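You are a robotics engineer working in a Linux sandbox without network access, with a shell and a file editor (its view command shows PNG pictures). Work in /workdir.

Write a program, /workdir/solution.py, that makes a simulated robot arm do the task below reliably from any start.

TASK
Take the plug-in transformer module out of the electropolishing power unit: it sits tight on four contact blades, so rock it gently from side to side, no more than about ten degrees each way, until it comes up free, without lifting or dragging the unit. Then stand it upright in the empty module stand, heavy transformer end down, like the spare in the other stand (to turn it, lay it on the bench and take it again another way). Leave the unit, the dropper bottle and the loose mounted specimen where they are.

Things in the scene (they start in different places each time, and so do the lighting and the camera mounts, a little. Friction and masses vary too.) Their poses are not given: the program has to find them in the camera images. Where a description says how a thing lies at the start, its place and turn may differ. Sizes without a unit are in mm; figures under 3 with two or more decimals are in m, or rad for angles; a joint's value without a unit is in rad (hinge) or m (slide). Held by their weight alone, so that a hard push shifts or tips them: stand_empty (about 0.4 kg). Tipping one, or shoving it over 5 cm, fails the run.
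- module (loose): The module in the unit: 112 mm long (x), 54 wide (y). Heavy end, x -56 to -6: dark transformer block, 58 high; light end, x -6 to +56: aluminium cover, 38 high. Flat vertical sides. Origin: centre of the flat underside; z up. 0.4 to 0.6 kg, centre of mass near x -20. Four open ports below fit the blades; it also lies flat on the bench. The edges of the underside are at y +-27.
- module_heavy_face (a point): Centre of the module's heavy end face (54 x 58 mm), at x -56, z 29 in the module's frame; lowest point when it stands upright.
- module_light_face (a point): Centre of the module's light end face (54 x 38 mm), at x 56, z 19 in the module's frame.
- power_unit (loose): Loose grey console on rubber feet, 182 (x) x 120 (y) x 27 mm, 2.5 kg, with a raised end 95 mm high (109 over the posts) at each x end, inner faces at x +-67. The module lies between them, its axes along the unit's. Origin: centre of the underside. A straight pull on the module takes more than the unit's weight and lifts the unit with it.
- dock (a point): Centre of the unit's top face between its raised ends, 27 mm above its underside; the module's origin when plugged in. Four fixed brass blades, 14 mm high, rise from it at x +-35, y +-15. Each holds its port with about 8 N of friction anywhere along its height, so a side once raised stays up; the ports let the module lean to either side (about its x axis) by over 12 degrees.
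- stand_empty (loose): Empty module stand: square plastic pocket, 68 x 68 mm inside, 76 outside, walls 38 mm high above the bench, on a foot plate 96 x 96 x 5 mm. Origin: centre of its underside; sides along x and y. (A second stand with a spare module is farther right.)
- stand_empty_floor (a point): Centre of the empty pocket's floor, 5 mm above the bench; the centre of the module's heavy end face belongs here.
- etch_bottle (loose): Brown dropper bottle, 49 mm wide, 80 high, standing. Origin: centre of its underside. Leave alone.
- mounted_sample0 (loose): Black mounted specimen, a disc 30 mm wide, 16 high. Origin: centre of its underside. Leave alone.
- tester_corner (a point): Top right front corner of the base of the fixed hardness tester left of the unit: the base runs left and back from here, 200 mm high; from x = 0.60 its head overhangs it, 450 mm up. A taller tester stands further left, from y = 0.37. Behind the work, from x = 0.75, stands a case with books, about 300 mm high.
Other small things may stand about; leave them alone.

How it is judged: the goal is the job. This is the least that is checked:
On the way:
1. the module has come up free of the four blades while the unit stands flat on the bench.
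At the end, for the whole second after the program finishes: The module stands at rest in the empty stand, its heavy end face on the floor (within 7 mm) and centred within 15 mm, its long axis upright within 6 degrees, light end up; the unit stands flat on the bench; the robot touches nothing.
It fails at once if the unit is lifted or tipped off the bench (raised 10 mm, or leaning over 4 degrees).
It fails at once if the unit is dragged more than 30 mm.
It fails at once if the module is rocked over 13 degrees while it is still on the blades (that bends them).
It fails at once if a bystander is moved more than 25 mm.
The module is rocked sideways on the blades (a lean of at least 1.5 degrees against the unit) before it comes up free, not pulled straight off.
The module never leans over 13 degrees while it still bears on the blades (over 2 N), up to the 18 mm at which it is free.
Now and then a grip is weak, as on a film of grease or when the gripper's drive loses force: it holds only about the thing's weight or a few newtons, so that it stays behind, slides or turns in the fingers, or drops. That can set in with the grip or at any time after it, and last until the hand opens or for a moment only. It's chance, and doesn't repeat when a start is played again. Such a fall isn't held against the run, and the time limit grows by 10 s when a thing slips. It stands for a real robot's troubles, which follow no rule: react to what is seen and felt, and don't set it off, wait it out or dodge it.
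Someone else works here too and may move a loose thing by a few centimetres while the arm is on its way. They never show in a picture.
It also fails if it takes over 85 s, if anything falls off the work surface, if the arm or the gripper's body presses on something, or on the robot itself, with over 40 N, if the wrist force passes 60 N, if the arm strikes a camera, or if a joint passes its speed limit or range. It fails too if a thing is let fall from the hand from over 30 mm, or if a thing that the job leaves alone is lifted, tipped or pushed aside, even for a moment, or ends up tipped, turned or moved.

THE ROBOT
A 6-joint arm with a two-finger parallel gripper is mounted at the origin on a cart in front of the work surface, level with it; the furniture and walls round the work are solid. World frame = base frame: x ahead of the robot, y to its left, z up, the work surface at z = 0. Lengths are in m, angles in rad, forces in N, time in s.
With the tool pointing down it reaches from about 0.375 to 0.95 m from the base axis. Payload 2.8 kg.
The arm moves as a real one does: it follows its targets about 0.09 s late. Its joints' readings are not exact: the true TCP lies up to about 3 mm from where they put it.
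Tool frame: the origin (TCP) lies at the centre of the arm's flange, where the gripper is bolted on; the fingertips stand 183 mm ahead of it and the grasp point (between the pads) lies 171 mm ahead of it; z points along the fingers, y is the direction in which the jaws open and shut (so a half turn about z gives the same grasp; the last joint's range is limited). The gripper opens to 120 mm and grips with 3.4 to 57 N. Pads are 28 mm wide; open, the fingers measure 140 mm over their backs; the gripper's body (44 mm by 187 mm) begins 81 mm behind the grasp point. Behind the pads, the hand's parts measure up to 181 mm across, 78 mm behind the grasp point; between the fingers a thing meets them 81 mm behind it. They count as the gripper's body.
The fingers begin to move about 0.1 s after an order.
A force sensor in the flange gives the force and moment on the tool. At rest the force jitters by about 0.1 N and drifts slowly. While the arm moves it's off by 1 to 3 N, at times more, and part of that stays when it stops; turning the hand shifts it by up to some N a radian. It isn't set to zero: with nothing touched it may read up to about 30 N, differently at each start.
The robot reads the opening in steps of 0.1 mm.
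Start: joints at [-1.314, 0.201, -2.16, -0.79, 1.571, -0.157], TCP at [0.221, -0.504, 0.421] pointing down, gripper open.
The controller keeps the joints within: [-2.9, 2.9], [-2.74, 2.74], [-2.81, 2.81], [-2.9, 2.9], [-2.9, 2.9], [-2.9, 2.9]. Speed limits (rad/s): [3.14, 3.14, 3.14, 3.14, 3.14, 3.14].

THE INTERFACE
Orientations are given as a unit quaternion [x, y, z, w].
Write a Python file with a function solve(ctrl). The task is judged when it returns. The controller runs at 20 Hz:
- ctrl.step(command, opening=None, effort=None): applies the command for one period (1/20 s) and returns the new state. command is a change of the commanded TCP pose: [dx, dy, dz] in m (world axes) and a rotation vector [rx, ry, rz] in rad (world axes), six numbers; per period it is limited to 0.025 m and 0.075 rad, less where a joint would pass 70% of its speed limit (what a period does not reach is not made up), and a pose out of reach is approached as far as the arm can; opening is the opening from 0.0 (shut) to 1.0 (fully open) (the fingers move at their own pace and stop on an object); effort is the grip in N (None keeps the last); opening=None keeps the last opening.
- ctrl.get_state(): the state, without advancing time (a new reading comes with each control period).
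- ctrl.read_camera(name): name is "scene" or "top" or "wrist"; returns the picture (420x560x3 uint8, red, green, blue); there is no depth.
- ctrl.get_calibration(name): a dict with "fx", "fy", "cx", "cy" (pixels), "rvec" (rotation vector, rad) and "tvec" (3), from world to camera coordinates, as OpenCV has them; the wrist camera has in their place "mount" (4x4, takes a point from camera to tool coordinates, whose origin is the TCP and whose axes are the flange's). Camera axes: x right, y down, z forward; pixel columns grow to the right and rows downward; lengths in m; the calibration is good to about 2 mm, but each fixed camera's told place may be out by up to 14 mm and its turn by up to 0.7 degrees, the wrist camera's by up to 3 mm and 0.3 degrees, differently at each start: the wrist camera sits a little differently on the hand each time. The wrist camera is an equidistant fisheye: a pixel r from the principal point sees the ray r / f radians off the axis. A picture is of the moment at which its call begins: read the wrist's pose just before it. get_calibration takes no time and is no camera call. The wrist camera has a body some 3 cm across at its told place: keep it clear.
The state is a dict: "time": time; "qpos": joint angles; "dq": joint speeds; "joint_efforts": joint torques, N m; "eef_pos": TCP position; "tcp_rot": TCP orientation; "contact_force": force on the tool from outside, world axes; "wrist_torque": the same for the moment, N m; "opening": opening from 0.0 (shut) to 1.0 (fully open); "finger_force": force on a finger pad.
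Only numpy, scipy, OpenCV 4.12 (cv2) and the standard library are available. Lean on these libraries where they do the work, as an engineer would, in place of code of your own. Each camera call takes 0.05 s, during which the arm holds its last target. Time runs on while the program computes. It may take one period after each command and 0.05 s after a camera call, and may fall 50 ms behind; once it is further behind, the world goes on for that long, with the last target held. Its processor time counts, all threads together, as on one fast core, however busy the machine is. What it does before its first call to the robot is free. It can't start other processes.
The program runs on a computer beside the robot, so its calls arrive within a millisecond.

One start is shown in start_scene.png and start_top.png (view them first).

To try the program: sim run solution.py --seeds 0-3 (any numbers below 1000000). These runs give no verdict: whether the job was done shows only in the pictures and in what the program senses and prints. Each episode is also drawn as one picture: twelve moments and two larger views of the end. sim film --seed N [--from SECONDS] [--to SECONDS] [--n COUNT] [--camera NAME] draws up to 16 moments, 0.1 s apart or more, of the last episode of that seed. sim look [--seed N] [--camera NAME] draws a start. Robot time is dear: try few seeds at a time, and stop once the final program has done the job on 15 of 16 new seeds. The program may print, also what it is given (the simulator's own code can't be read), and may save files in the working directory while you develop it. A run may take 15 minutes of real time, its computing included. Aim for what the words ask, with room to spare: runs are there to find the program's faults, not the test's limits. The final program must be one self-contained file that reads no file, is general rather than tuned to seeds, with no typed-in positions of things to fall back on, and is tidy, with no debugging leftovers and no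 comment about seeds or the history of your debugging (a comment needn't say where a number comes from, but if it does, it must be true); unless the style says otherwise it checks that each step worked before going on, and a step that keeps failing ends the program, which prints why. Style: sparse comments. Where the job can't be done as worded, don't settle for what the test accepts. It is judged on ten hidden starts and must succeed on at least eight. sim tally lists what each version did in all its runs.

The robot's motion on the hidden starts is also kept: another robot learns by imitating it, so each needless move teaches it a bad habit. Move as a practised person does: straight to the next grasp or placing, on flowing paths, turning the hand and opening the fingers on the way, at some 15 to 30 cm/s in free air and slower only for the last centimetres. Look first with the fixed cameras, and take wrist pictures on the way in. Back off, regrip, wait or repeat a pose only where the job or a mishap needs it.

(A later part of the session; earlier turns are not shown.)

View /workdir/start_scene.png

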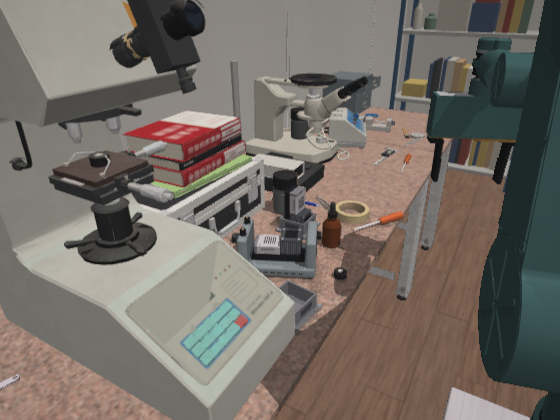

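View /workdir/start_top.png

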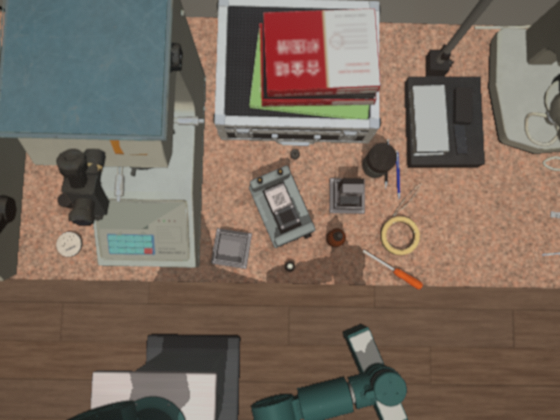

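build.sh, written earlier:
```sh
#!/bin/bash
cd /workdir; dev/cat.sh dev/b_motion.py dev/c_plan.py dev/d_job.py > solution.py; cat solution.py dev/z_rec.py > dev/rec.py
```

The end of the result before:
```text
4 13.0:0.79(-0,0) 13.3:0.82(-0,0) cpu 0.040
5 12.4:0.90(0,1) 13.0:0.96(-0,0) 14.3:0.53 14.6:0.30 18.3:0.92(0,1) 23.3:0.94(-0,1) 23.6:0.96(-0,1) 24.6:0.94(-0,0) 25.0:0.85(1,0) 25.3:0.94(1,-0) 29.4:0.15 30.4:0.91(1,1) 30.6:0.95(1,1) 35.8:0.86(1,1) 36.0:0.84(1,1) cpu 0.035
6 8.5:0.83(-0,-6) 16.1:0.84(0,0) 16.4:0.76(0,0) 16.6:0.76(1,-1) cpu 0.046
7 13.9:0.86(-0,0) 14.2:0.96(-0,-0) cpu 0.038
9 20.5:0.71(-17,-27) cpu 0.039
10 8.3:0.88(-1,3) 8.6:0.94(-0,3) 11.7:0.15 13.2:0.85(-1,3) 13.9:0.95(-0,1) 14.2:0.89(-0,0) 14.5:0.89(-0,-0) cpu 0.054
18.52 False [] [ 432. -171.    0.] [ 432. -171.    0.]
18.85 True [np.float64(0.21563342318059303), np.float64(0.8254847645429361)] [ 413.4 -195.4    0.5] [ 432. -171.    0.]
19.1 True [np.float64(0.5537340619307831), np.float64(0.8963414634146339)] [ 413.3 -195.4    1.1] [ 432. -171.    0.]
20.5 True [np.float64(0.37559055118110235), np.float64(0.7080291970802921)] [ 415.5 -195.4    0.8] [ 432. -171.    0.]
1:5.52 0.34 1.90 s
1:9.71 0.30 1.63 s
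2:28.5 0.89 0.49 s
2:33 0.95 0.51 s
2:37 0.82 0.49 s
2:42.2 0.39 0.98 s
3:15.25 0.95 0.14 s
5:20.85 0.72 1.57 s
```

```bash
cd /workdir && dev/build.sh; wc -l solution.py dev/*.py; cat dev/a_vision.py
```

```bash
cd /workdir && cat dev/d_job.py; cat dev/t9.py
```

```bash
cd /workdir && cat dev/b_motion.py dev/c_plan.py
```

```text
  1599 solution.py
   473 dev/a_vision.py
   139 dev/b_motion.py
   308 dev/c_plan.py
    11 dev/col.py
   686 dev/d_job.py
    24 dev/dbg.py
    16 dev/kin.py
    10 dev/lag.py
    12 dev/ortho.py
     8 dev/probe0.py
    28 dev/probe1.py
   616 dev/probe2.py
    48 dev/probe2_main.py
  1646 dev/rec.py
    26 dev/rect.py
    22 dev/show.py
    27 dev/t10.py
    11 dev/t3.py
    17 dev/t4.py
    25 dev/t5.py
    28 dev/t6.py
     8 dev/t7.py
    15 dev/t8.py
    21 dev/t9.py
     9 dev/t_b.py
    33 dev/t_plan.py
    12 dev/t_top.py
    25 dev/t_top2.py
     9 dev/v.py
  1670 dev/weak.py
  1506 dev/x1.py
    47 dev/z_rec.py
    24 dev/z_weak.py
  9159 total
"""Rock the transformer module out of the power unit, lay it down, regrasp it and stand it in the empty stand."""
import itertools

import cv2
import numpy as np
from scipy.ndimage import gaussian_filter1d
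from scipy.spatial.transform import Rotation

cv2.setNumThreads(1)

MM = 1e-3
DT = 0.05
X, Y, Z = np.eye(3)
GRASP = 171 * MM
DOCK = 27 * MM
POCKET_FLOOR = 5 * MM


class Failure(Exception):
    pass


# ---------------------------------------------------------------- poses

def rot(vector):
    return cv2.Rodrigues(np.asarray(vector, float))[0]


def rotvec(matrix):
    return Rotation.from_matrix(matrix).as_rotvec()


def pose(matrix=np.eye(3), position=(0, 0, 0)):
    T = np.eye(4)
    T[:3, :3], T[:3, 3] = matrix, position
    return T


def inv(T):
    return pose(T[:3, :3].T, -T[:3, :3].T @ T[:3, 3])


def apply(T, points):
    return points @ T[:3, :3].T + T[:3, 3]


def shifted(T, offset):
    return pose(T[:3, :3], T[:3, 3] + offset)


def heading(vector):
    return np.arctan2(vector[1], vector[0])


def gap(A, B):
    """Distance and angle between two poses."""
    cosine = (np.trace(A[:3, :3].T @ B[:3, :3]) - 1) / 2
    return np.linalg.norm(A[:3, 3] - B[:3, 3]), np.arccos(np.clip(cosine, -1, 1))


def box(x0, x1, y0, y1, z0, z1):
    return np.array([[x0, y0, z0], [x1, y1, z1]]) * MM


def corners(b):
    return np.array(list(itertools.product(*b.T)))


def box_surface(b, step, inset=0.0):
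    """Points and outward normals on the faces of a box."""
    points, normals = [], []
    for axis, side in itertools.product(range(3), range(2)):
        ticks = [np.linspace(lo + min(inset, (hi - lo) / 2), hi - min(inset, (hi - lo) / 2),
                             int((hi - lo) / step) + (1 if inset else 2)) for lo, hi in b.T]
        ticks[axis] = [b[side, axis]]
        face = np.stack(np.meshgrid(*ticks), -1).reshape(-1, 3)
        points.append(face)
        normals.append(np.tile(np.eye(3)[axis] * (2 * side - 1), (len(face), 1)))
    return np.vstack(points), np.vstack(normals)


def hidden(points, eye, boxes):
    """Whether a box stands between each point and the eye."""
    ray = eye - points
    ray = np.where(np.abs(ray) < 1e-9, 1e-9, ray)
    result = np.zeros(len(points), bool)
    for lo, hi in boxes:
        a, b = (lo + 0.3 * MM - points) / ray, (hi - 0.3 * MM - points) / ray
        result |= np.maximum(np.minimum(a, b).max(1), 0) < np.minimum(np.maximum(a, b).min(1), 1)
    return result


# ---------------------------------------------------------------- what the things look like

MARKING, CORNER, CONTOUR_ONLY = range(3)
EDGE = np.dtype([(name, float, 3) for name in ('point', 'along', 'face1', 'face2', 'outward')] + [('radius', float), ('kind', int)])


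class Model:
    """Boxes with shaded surface points (for searching) and edge points (for fitting). Sizes are given in mm."""

    def __init__(self, boxes, step, shade=None, trust=(1, 0.4, 0.4)):
        self.boxes, self.trust = boxes, np.array(trust)
        self.points, self.normals = map(np.vstack, zip(*(box_surface(b, step, 4 * MM) for b in boxes)))
        self.shade = shade(self.points / MM, self.normals) if shade else np.zeros(len(self.points))
        self.corners = np.vstack([corners(b) for b in boxes])
        self.edges = np.zeros(0, EDGE)

    def line(self, a, b, faces, outward, radius, kind, step):
        a, b = np.array(a, float), np.array(b, float)
        length = np.linalg.norm(b - a)
        places = np.linspace(a, b, max(2, int(length / step)) + 2)[1:-1] * MM
        rows = [(place, (b - a) / length, *faces, outward, radius * MM, kind) for place in places]
        self.edges = np.r_[self.edges, np.array(rows, EDGE)]

    def marking(self, a, b, face, brighter, step=4):
        self.line(a, b, (face, face), brighter, 0, MARKING, step)

    def corner(self, a, b, face1, face2, radius, kind=CORNER, step=6):
        inset = radius * (face1 + face2)
        self.line(a - inset, b - inset, (face1, face2), (face1 + face2) / np.sqrt(2), radius, kind, step)

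    def outline(self, b, radius, kind=CORNER, skip=lambda p: False, step=6):
        for axis, s, t in itertools.product(range(3), range(2), range(2)):
            i, j = (axis + 1) % 3, (axis + 2) % 3
            ends = np.round(b / MM)
            ends[:, i], ends[:, j] = ends[s, i], ends[t, j]
            if not skip(ends.mean(0)):
                self.corner(*ends, np.eye(3)[i] * (2 * s - 1), np.eye(3)[j] * (2 * t - 1), radius, kind, step)

    def dark_patch(self, centre, u, v, face):
        for a, b in ((u, v), (-u, v), (v, u), (-v, u)):
            self.marking(centre + a - b, centre + a + b, face, a / np.linalg.norm(a))

    def screw(self, centre, radius):
        for angle in np.arange(8) * np.pi / 4:
            out = rot(angle * Z) @ X
            row = ((centre + radius * out) * MM, np.cross(Z, out), Z, Z, -out, 0, MARKING)
            self.edges = np.r_[self.edges, np.array([row], EDGE)]


def module_shade(p, n):
    x, y, z = p.T
    shade = np.where(x < -5.9, -0.7, np.where(x < 50, 0.9, 0.0))
    shade[(n[:, 2] > 0) & (np.abs(x + 31) < 15) & (np.abs(y) < 18)] = -1.3
    shade[(n[:, 2] > 0) & (np.abs(x - 21) < 13) & (np.abs(y) < 15)] = 0.6
    shade[z < 15] = -1.5
    return shade


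def make_module():
    m = Model([box(-56, -6, -27, 27, 0, 58), box(-6, 56, -27, 27, 0, 38)], 10 * MM, module_shade)
    m.outline(m.boxes[0], 3, CONTOUR_ONLY, lambda p: p[2] == 0 or (p[0] == -6 and p[2] < 58))
    m.outline(m.boxes[1], 1.5, CONTOUR_ONLY, lambda p: p[2] == 0 or p[0] == -6)
    m.outline(box(-56, 56, -27, 27, 0, 15), 0.5, CONTOUR_ONLY, lambda p: p[2] > 0)
    m.dark_patch(np.array([-31, 0, 59.0]), 15 * X, 18 * Y, Z)
    for x, y in itertools.product((-51, -11), (-22, 22)):
        m.screw(np.array([x, y, 59.5]), 3.2)
    m.marking((7.5, -15, 38), (7.5, 15, 38), Z, -X)
    m.marking((34.5, -15, 38), (34.5, 15, 38), Z, X)
    m.marking((50, -26, 38), (50, 26, 38), Z, -X)
    m.marking((-5.5, -26, 38), (-5.5, 26, 38), Z, X)
    m.marking((56, -27, 15), (56, 27, 15), X, Z)
    for side in (-1, 1):
        y = 27 * side
        m.marking((3.5, 15 * side, 38), (38.5, 15 * side, 38), Z, side * Y, 5.5)
        m.marking((-6, y, 15), (-6, y, 38), side * Y, X)
        m.marking((50, y, 15), (50, y, 38), side * Y, -X)
        m.marking((-6, y, 15), (50, y, 15), side * Y, Z)
        m.marking((6, y, 31.2), (40, y, 31.2), side * Y, Z, 6)
        m.marking((6, y, 28.8), (40, y, 28.8), side * Y, -Z, 6)
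    return m


def make_stand():
    walls = [box(-38, 38, 34, 38, 5, 38), box(-38, 38, -38, -34, 5, 38),
             box(34, 38, -38, 38, 5, 38), box(-38, -34, -38, 38, 5, 38)]
    m = Model([box(-48, 48, -48, 48, 0, 5)] + walls, 14 * MM, trust=(1, 0.2, 0.9))
    m.outline(m.boxes[0], 1, CONTOUR_ONLY, step=4)
    m.outline(box(-38, 38, -38, 38, 5, 38), 1, CORNER, lambda p: p[2] == 5, step=4)
    for out in (X, Y, -X, -Y):
        along = 34 * np.cross(Z, out)
        m.corner(34 * out + 38 * Z - along, 34 * out + 38 * Z + along, Z, -out, 1)
    for x, y in itertools.product((-43, 43), repeat=2):
        m.screw(np.array([x, y, 5.8]), 2.9)
    return m


MODULE = make_module()
STAND = make_stand()
UNIT_BOXES = [box(-91, 91, -60, 60, 0, 27), box(-91, -67, -60, 60, 27, 95), box(67, 91, -60, 60, 27, 95)]
DOCKED = pose(position=DOCK * Z)
UNIT = Model(UNIT_BOXES + [b + DOCK * Z for b in MODULE.boxes], 16 * MM,
             lambda p, n: np.where((np.abs(p[:, 0]) < 57) & (np.abs(p[:, 1]) < 28) & (p[:, 2] > 28),
                                   np.where(p[:, 0] < -6, -1.0, 0.8), 0.0))


def hand_boxes(width):
    """The gripper's body and fingers in the tool frame, with the pads `width` mm apart."""
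    w = width / 2
    return [box(-22, 22, -94, 94, 20, 80), box(-13, 13, w, w + 11, 80, 182), box(-13, 13, -w - 11, -w, 80, 182)]


# ---------------------------------------------------------------- pictures

def sample(image, uv):
    uv = uv.astype(np.float32)
    return cv2.remap(image, uv[..., 0], uv[..., 1], cv2.INTER_LINEAR, borderMode=cv2.BORDER_REPLICATE)


class View:
    """One picture with its camera pose. The bench is told from the things on it by hue, which shadows keep."""

    def __init__(self, image, lens, camera, bench_hue=None, tool=None, width=0):
        self.lens, self.camera, self.fisheye = lens, camera, tool is not None
        smooth = cv2.GaussianBlur(image.astype(np.float32), (0, 0), 0.7) + 4
        self.r, self.g, self.b = cv2.split(smooth)
        self.light = (self.r + self.g + self.b) / 3
        self.log_light = cv2.log(self.light)
        self.red, self.green = cv2.log(self.r / self.b), cv2.log(self.g * self.g / (self.r * self.b))
        self.valid = np.zeros(self.light.shape, np.uint8)
        self.valid[2:-2, 2:-2] = 1
        self.fingers, self.gradients = [], {}
        if tool is not None:
            body, *fingers = hand_boxes(width)
            self.cover(tool, [body], 2 * MM)
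            self.fingers = [(tool, fingers)]
        self.beyond_body = self.valid.copy()
        for _, fingers in self.fingers:
            self.cover(tool, fingers, 2 * MM)
        at = self.pixels(WORK_AREA)
        hues = np.c_[self.red.flat[at], self.green.flat[at]][self.valid.flat[at] > 0]
        if bench_hue is None:
            bench_hue = np.median(hues[hues[:, 0] > np.percentile(hues[:, 0], 75) - 0.2], 0)
        else:
            near = hues[np.abs(hues - bench_hue).max(1) < 0.15]
            bench_hue = np.median(near, 0) if len(near) > 60 else bench_hue
        self.bench_hue = bench_hue
        self.grey = np.clip((np.float32(bench_hue[0] - 0.1) - self.red) * 5, 0, 1)

    def project(self, points):
        T = self.camera.astype(points.dtype)
        return self.image_of((points - T[:3, 3]) @ T[:3, :3])

    def image_of(self, q):
        x, y, z = q[..., 0], q[..., 1], q[..., 2]
        if self.fisheye:
            r = np.sqrt(x * x + y * y) + 1e-9
            k = np.arctan2(r, z) / r
        else:
            k = 1 / z
        lens = self.lens
        return np.stack([x * k * float(lens['fx']) + float(lens['cx']), y * k * float(lens['fy']) + float(lens['cy'])], -1)

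    def index(self, uv):
        h, w = self.valid.shape
        return np.clip(uv[..., 1] + 0.5, 0, h - 1).astype(np.int32) * w + np.clip(uv[..., 0] + 0.5, 0, w - 1).astype(np.int32)

    def pixels(self, points):
        return self.index(self.project(points))

    def cover(self, T, boxes, margin):
        """Mark what these boxes hide as unseen. They are cut into slices, because the fisheye bends long edges."""
        for lo, hi in boxes:
            cuts = np.linspace(lo[1] - margin, hi[1] + margin, int((hi[1] - lo[1]) / 0.02) + 2)
            slices = np.array([corners(np.array([[lo[0] - margin, a, lo[2] - margin], [hi[0] + margin, b, hi[2] + margin]]))
                               for a, b in zip(cuts, cuts[1:])])
            for uv in self.project(apply(T, slices)):
                cv2.fillConvexPoly(self.valid, cv2.convexHull(uv.astype(np.int32)), 0)

    def directions(self, blur):
        """Near-unit gradients of brightness and of greyness."""
        if blur not in self.gradients:
            self.gradients[blur] = []
            for image, floor in ((self.log_light, 0.4), (self.grey, 0.8)):
                smooth = cv2.GaussianBlur(image, (0, 0), blur)
                gx, gy = cv2.Sobel(smooth, -1, 1, 0), cv2.Sobel(smooth, -1, 0, 1)
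                scale = self.beyond_body / (cv2.magnitude(gx, gy) + np.float32(floor / blur))
                self.gradients[blur].append((gx * scale, gy * scale))
        return self.gradients[blur]

    def bare(self):
        """Mask of the pixels that show bench (or floor)."""
        red, green = (c - np.float32(h) for c, h in zip((self.red, self.green), self.bench_hue))
        return ((red > -0.14) & (red < 0.28) & (np.abs(green) < 0.16) & (self.valid > 0)).astype(np.uint8)


def grid(xs, ys):
    x, y = np.meshgrid(xs, ys, indexing='ij')
    return np.stack([x, y, np.zeros_like(x)], -1)


# Ahead of the robot's near limit, short of the case, and to the right where the tester leaves room.
WORK_AREA = grid(np.arange(0.39, 0.76, 0.008), np.arange(-0.8, -0.05, 0.008)).reshape(-1, 3)


def search(view, model, T, offsets, turns, on_bench=True, others=()):
    """Best of the poses T turned about the vertical and moved by the offsets, with its score."""
    eye = view.camera[:3, 3]
    points, normals, shade = model.points, model.normals, model.shade
    if on_bench:
        low = apply(pose(T[:3, :3]), model.corners)
        lo, hi = low.min(0), low.max(0)
        rim, up = box_surface(np.array([lo - 7 * MM, hi + 7 * MM]) * [1, 1, 0], 14 * MM)
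        rim = np.unique(rim[up[:, 2] == 0], axis=0) - T[2, 3] * Z
        points = np.vstack([points, rim @ T[:3, :3]])
        normals = np.vstack([normals, np.tile(T[2, :3], (len(rim), 1))])
    inner = np.arange(len(points)) < len(shade)
    moves = (offsets @ view.camera[:3, :3]).astype(np.float32)
    best, best_score = T, -np.inf
    for A in turned(T, Z, turns):
        middle = shifted(A, offsets.mean(0))
        local_eye = apply(inv(middle), eye)
        ray = local_eye - points
        seen = ((ray * normals).sum(1) > 0.25 * np.linalg.norm(ray, axis=1)) & ~hidden(points, local_eye, model.boxes)
        for B, boxes in others:
            seen &= ~hidden(apply(inv(B) @ middle, points), apply(inv(B), eye), boxes)
        q = apply(inv(view.camera) @ A, points[seen]).astype(np.float32)
        at = view.index(view.image_of(q + moves[:, None]))
        k = inner[seen].sum()
        if k < 5:
            continue
        valid, grey = view.valid.take(at).astype(np.float32), view.grey.take(at)
        w = valid[:, :k]
        n = w.sum(1) + 0.1 * k
        score = 1.1 * (grey[:, :k] * w).sum(1) / n
        if on_bench:
            score -= ((grey[:, k:] * valid[:, k:]).sum(1) + 1) / (valid[:, k:].sum(1) + 2)
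        light, s = view.log_light.take(at[:, :k]), shade[seen[:len(shade)]].astype(np.float32)
        light = (light - ((light * w).sum(1) / (w.sum(1) + 1e-3))[:, None]) * w
        spread = np.sqrt((light * light).sum(1) / n + 0.01)
        if shade.any():
            score += (light @ s) / n / spread / (s.std() + 0.1)
        else:
            score -= 0.5 * spread
        i = score.argmax()
        if score[i] > best_score:
            best, best_score = shifted(A, offsets[i]), score[i]
    return best, best_score


def search_near(view, model, T, reach, turn, **options):
    """Coarse-to-fine search within `reach` and `turn` of the pose T."""
    for _ in range(2):
        ticks = np.linspace(-reach, reach, 2 * int(np.clip(reach / (6 * MM), 3, 9)) + 1)
        turns = np.linspace(-turn, turn, 2 * int(np.clip(turn / 0.13, 1, 4)) + 1)
        T, score = search(view, model, T, grid(ticks, ticks).reshape(-1, 3), turns, **options)
        reach, turn = 6 * MM, min(turn, 0.06)
    return T, score


def search_bench(view, model, rest, period=2 * np.pi, exclude=(), **options):
    """Search the whole work area for a thing that rests on the bench in the attitude `rest`."""
    spots = WORK_AREA[cv2.blur(view.grey, (11, 11)).flat[view.pixels(WORK_AREA)] > 0.7]
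    spots = spots[cv2.blur(view.grey, (91, 91)).flat[view.pixels(spots)] < 0.7]
    for centre, radius in exclude:
        spots = spots[np.linalg.norm(spots[:, :2] - centre[:2], axis=1) > radius]
    if not len(spots):
        return rest, -np.inf
    T, _ = search(view, model, rest, spots, np.arange(0, period, np.pi / 12), **options)
    return search_near(view, model, T, 9 * MM, 0.14, **options)


def visible_edges(view, model, T, others):
    """For the edge points in sight: their places, the image normal (towards the outside of a box, or the bright
    side of a marking), its pixels per metre of world motion, their kinds, and which are contours."""
    e, eye = model.edges, view.camera[:3, 3]
    local_eye = apply(inv(T), eye)
    ray = local_eye - e['point']
    ray /= np.linalg.norm(ray, axis=1)[:, None]
    f1, f2 = (ray * e['face1']).sum(1), (ray * e['face2']).sum(1)
    contour = np.minimum(f1, f2) < 0.05
    grazing = np.cross(e['along'], ray)
    grazing *= (np.sign((grazing * e['outward']).sum(1)) / (np.linalg.norm(grazing, axis=1) + 1e-9))[:, None]
    outward = np.where(contour[:, None], grazing, e['outward'])
    p = e['point'] + e['radius'][:, None] * outward
    seen = (np.maximum(f1, f2) > 0.25) & (contour | (e['kind'] != CONTOUR_ONLY))
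    seen &= ~hidden(e['point'] + 1.42 * e['radius'][:, None] * e['outward'], local_eye, model.boxes)
    for B, boxes in view.fingers + list(others):
        seen &= ~hidden(apply(inv(B) @ T, p), apply(inv(B), eye), boxes)
    e, p = e[seen], apply(T, p[seen])
    uv = view.project(p)
    flow = np.stack([view.project(p + 1e-4 * axis) - uv for axis in (X, Y, Z)], -1) * 1e4
    along = np.einsum('nij,nj->ni', flow, e['along'] @ T[:3, :3].T)
    normal = along[:, ::-1] * [1, -1] / np.linalg.norm(along, axis=1)[:, None]
    slope = np.einsum('ni,nij->nj', normal, flow)
    side = np.sign((slope * (outward[seen] @ T[:3, :3].T)).sum(1))[:, None]
    return p, normal * side, slope * side, e['kind'], contour[seen]


def rank_edges(view, model, attitudes, offsets, others=(), coarseness=1.2 * MM, hue_weight=1.5):
    """For each pose, its best place among the offsets, judged by the picture's gradients along the model's edges.
    Returns (score, pose) pairs, best first."""
    blur = np.clip(coarseness * view.lens['fx'] / np.linalg.norm(attitudes[0][:3, 3] - view.camera[:3, 3]), 0.8, 2.5)
    (gx, gy), (hx, hy) = view.directions(round(2 * blur) / 2)
    moves = (offsets @ view.camera[:3, :3]).astype(np.float32)
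    ranking = []
    for A in attitudes:
        p, normal, _, kind, _ = visible_edges(view, model, A, others)
        marking = kind == MARKING
        keep = marking | (np.arange(len(p)) % 2 == 0)
        p, (nx, ny), marking = p[keep], normal[keep].T.astype(np.float32), marking[keep]
        at = view.index(view.image_of(apply(inv(view.camera), p).astype(np.float32) + moves[:, None]))
        match, seen, rim = gx.take(at) * nx + gy.take(at) * ny, view.beyond_body.take(at), at[:, ~marking]
        outline = np.maximum(np.abs(match[:, ~marking]) - np.float32(0.3) * seen[:, ~marking],
                             -hue_weight * (hx.take(rim) * nx[~marking] + hy.take(rim) * ny[~marking]) - np.float32(0.3))
        score = (match[:, marking].sum(1) + outline.sum(1)) / np.sqrt(seen.sum(1) + 30)
        ranking.append((score.max(), shifted(A, offsets[score.argmax()])))
    return sorted(ranking, key=lambda r: -r[0])


def search_edges(view, model, attitudes, offsets, others=()):
    return rank_edges(view, model, attitudes, offsets, others)[0][1]


def turned(T, axis, angles, about=(0, 0, 0)):
    """The pose T turned by each angle about a world axis through its own point `about`."""
    centre = apply(T, np.array(about, float))
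    return [pose(rot(a * axis), centre) @ shifted(T, -centre) for a in angles]


def square(reach, step):
    ticks = np.arange(-reach, reach + step / 2, step)
    return grid(ticks, ticks).reshape(-1, 3)


def fit(view, model, T, slack, prior=None, ranges=(7, 4, 3), others=(), axes=np.eye(3)):
    """Fit the model's edges to the picture. slack: how far the prior may be out (3 shifts and 3 turns, in `axes`).
    Returns the pose and the share of the visible edge points that were matched."""
    prior, quality = T if prior is None else prior, 0.0
    frame = np.kron(np.eye(2), axes)
    stiffness = frame @ np.diag(4 / np.square(slack)) @ frame.T
    warm = view.r - view.b * np.float32(np.exp(view.bench_hue[0] - 0.45))
    for reach in ranges:
        edges = visible_edges(view, model, T, others)
        seen = view.beyond_body.take(view.pixels(edges[0])) > 0
        if seen.sum() < 30:
            return T, 0.0
        p, normal, slope, kind, contour = (a[seen] for a in edges)
        uv, rows, marking = view.project(p), np.arange(len(p)), kind == MARKING

        ticks = np.arange(-reach - 1, reach + 1.1, 0.5)
        path = uv[:, None] + ticks[:, None] * normal[:, None]
        light, hue = sample(view.light, path), sample(warm, path)
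        level = light.mean(1)[:, None] + 10
        d_light, d_hue = (light[:, 3:] - light[:, :-3]) / level, (hue[:, 3:] - hue[:, :-3]) / level
        on_bench = contour & (sample(view.grey, uv[:, None] + (reach + 1) * normal[:, None])[:, 0] < 0.5)
        response = np.where(marking[:, None], d_light, np.where(on_bench[:, None], 2 * d_hue, np.abs(d_light)))
        ticks = ticks[:-3] + 0.75
        peak = np.pad((response[:, 1:-1] >= response[:, :-2]) & (response[:, 1:-1] > response[:, 2:]), ((0, 0), (1, 1)))
        i = (np.minimum(response, 0.5) * peak * np.exp(-0.7 * (ticks / reach) ** 2)).argmax(1).clip(1, len(ticks) - 2)
        a, b, c = (response[rows, i + k] for k in (-1, 0, 1))
        shift = ticks[i] + 0.25 * np.clip((a - c) / np.minimum(a - 2 * b + c, -1e-6), -1, 1)
        strength = np.clip((b - 0.04) / 0.12, 0, 1) * peak[rows, i]

        J = np.c_[slope, np.cross(p - T[:3, 3], slope)]
        drift = np.r_[T[:3, 3] - prior[:3, 3], rotvec(T[:3, :3] @ prior[:3, :3].T)]
        step, trust = np.zeros(6), np.where(on_bench, 1, model.trust[kind])
        for scale in np.geomspace(reach, 0.25 * reach, 5):
            w = trust * strength / (1 + ((shift - J @ step) / scale) ** 2) ** 2
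            step = np.linalg.solve(J.T * w @ J + stiffness, J.T @ (w * shift) - stiffness @ drift)
        T = pose(rot(step[3:]) @ T[:3, :3], T[:3, 3] + step[:3])
        quality = trust @ ((np.abs(shift - J @ step) < 1.0) & (strength > 0.3)) / trust.sum()
        #DBG
    return T, quality


def fixed_view(image, cal, **options):
    return View(image, cal, inv(pose(rot(cal['rvec']), cal['tvec'])), **options)


def tool_pose(state):
    return pose(Rotation.from_quat(state['tcp_rot']).as_matrix(), state['eef_pos'])
```

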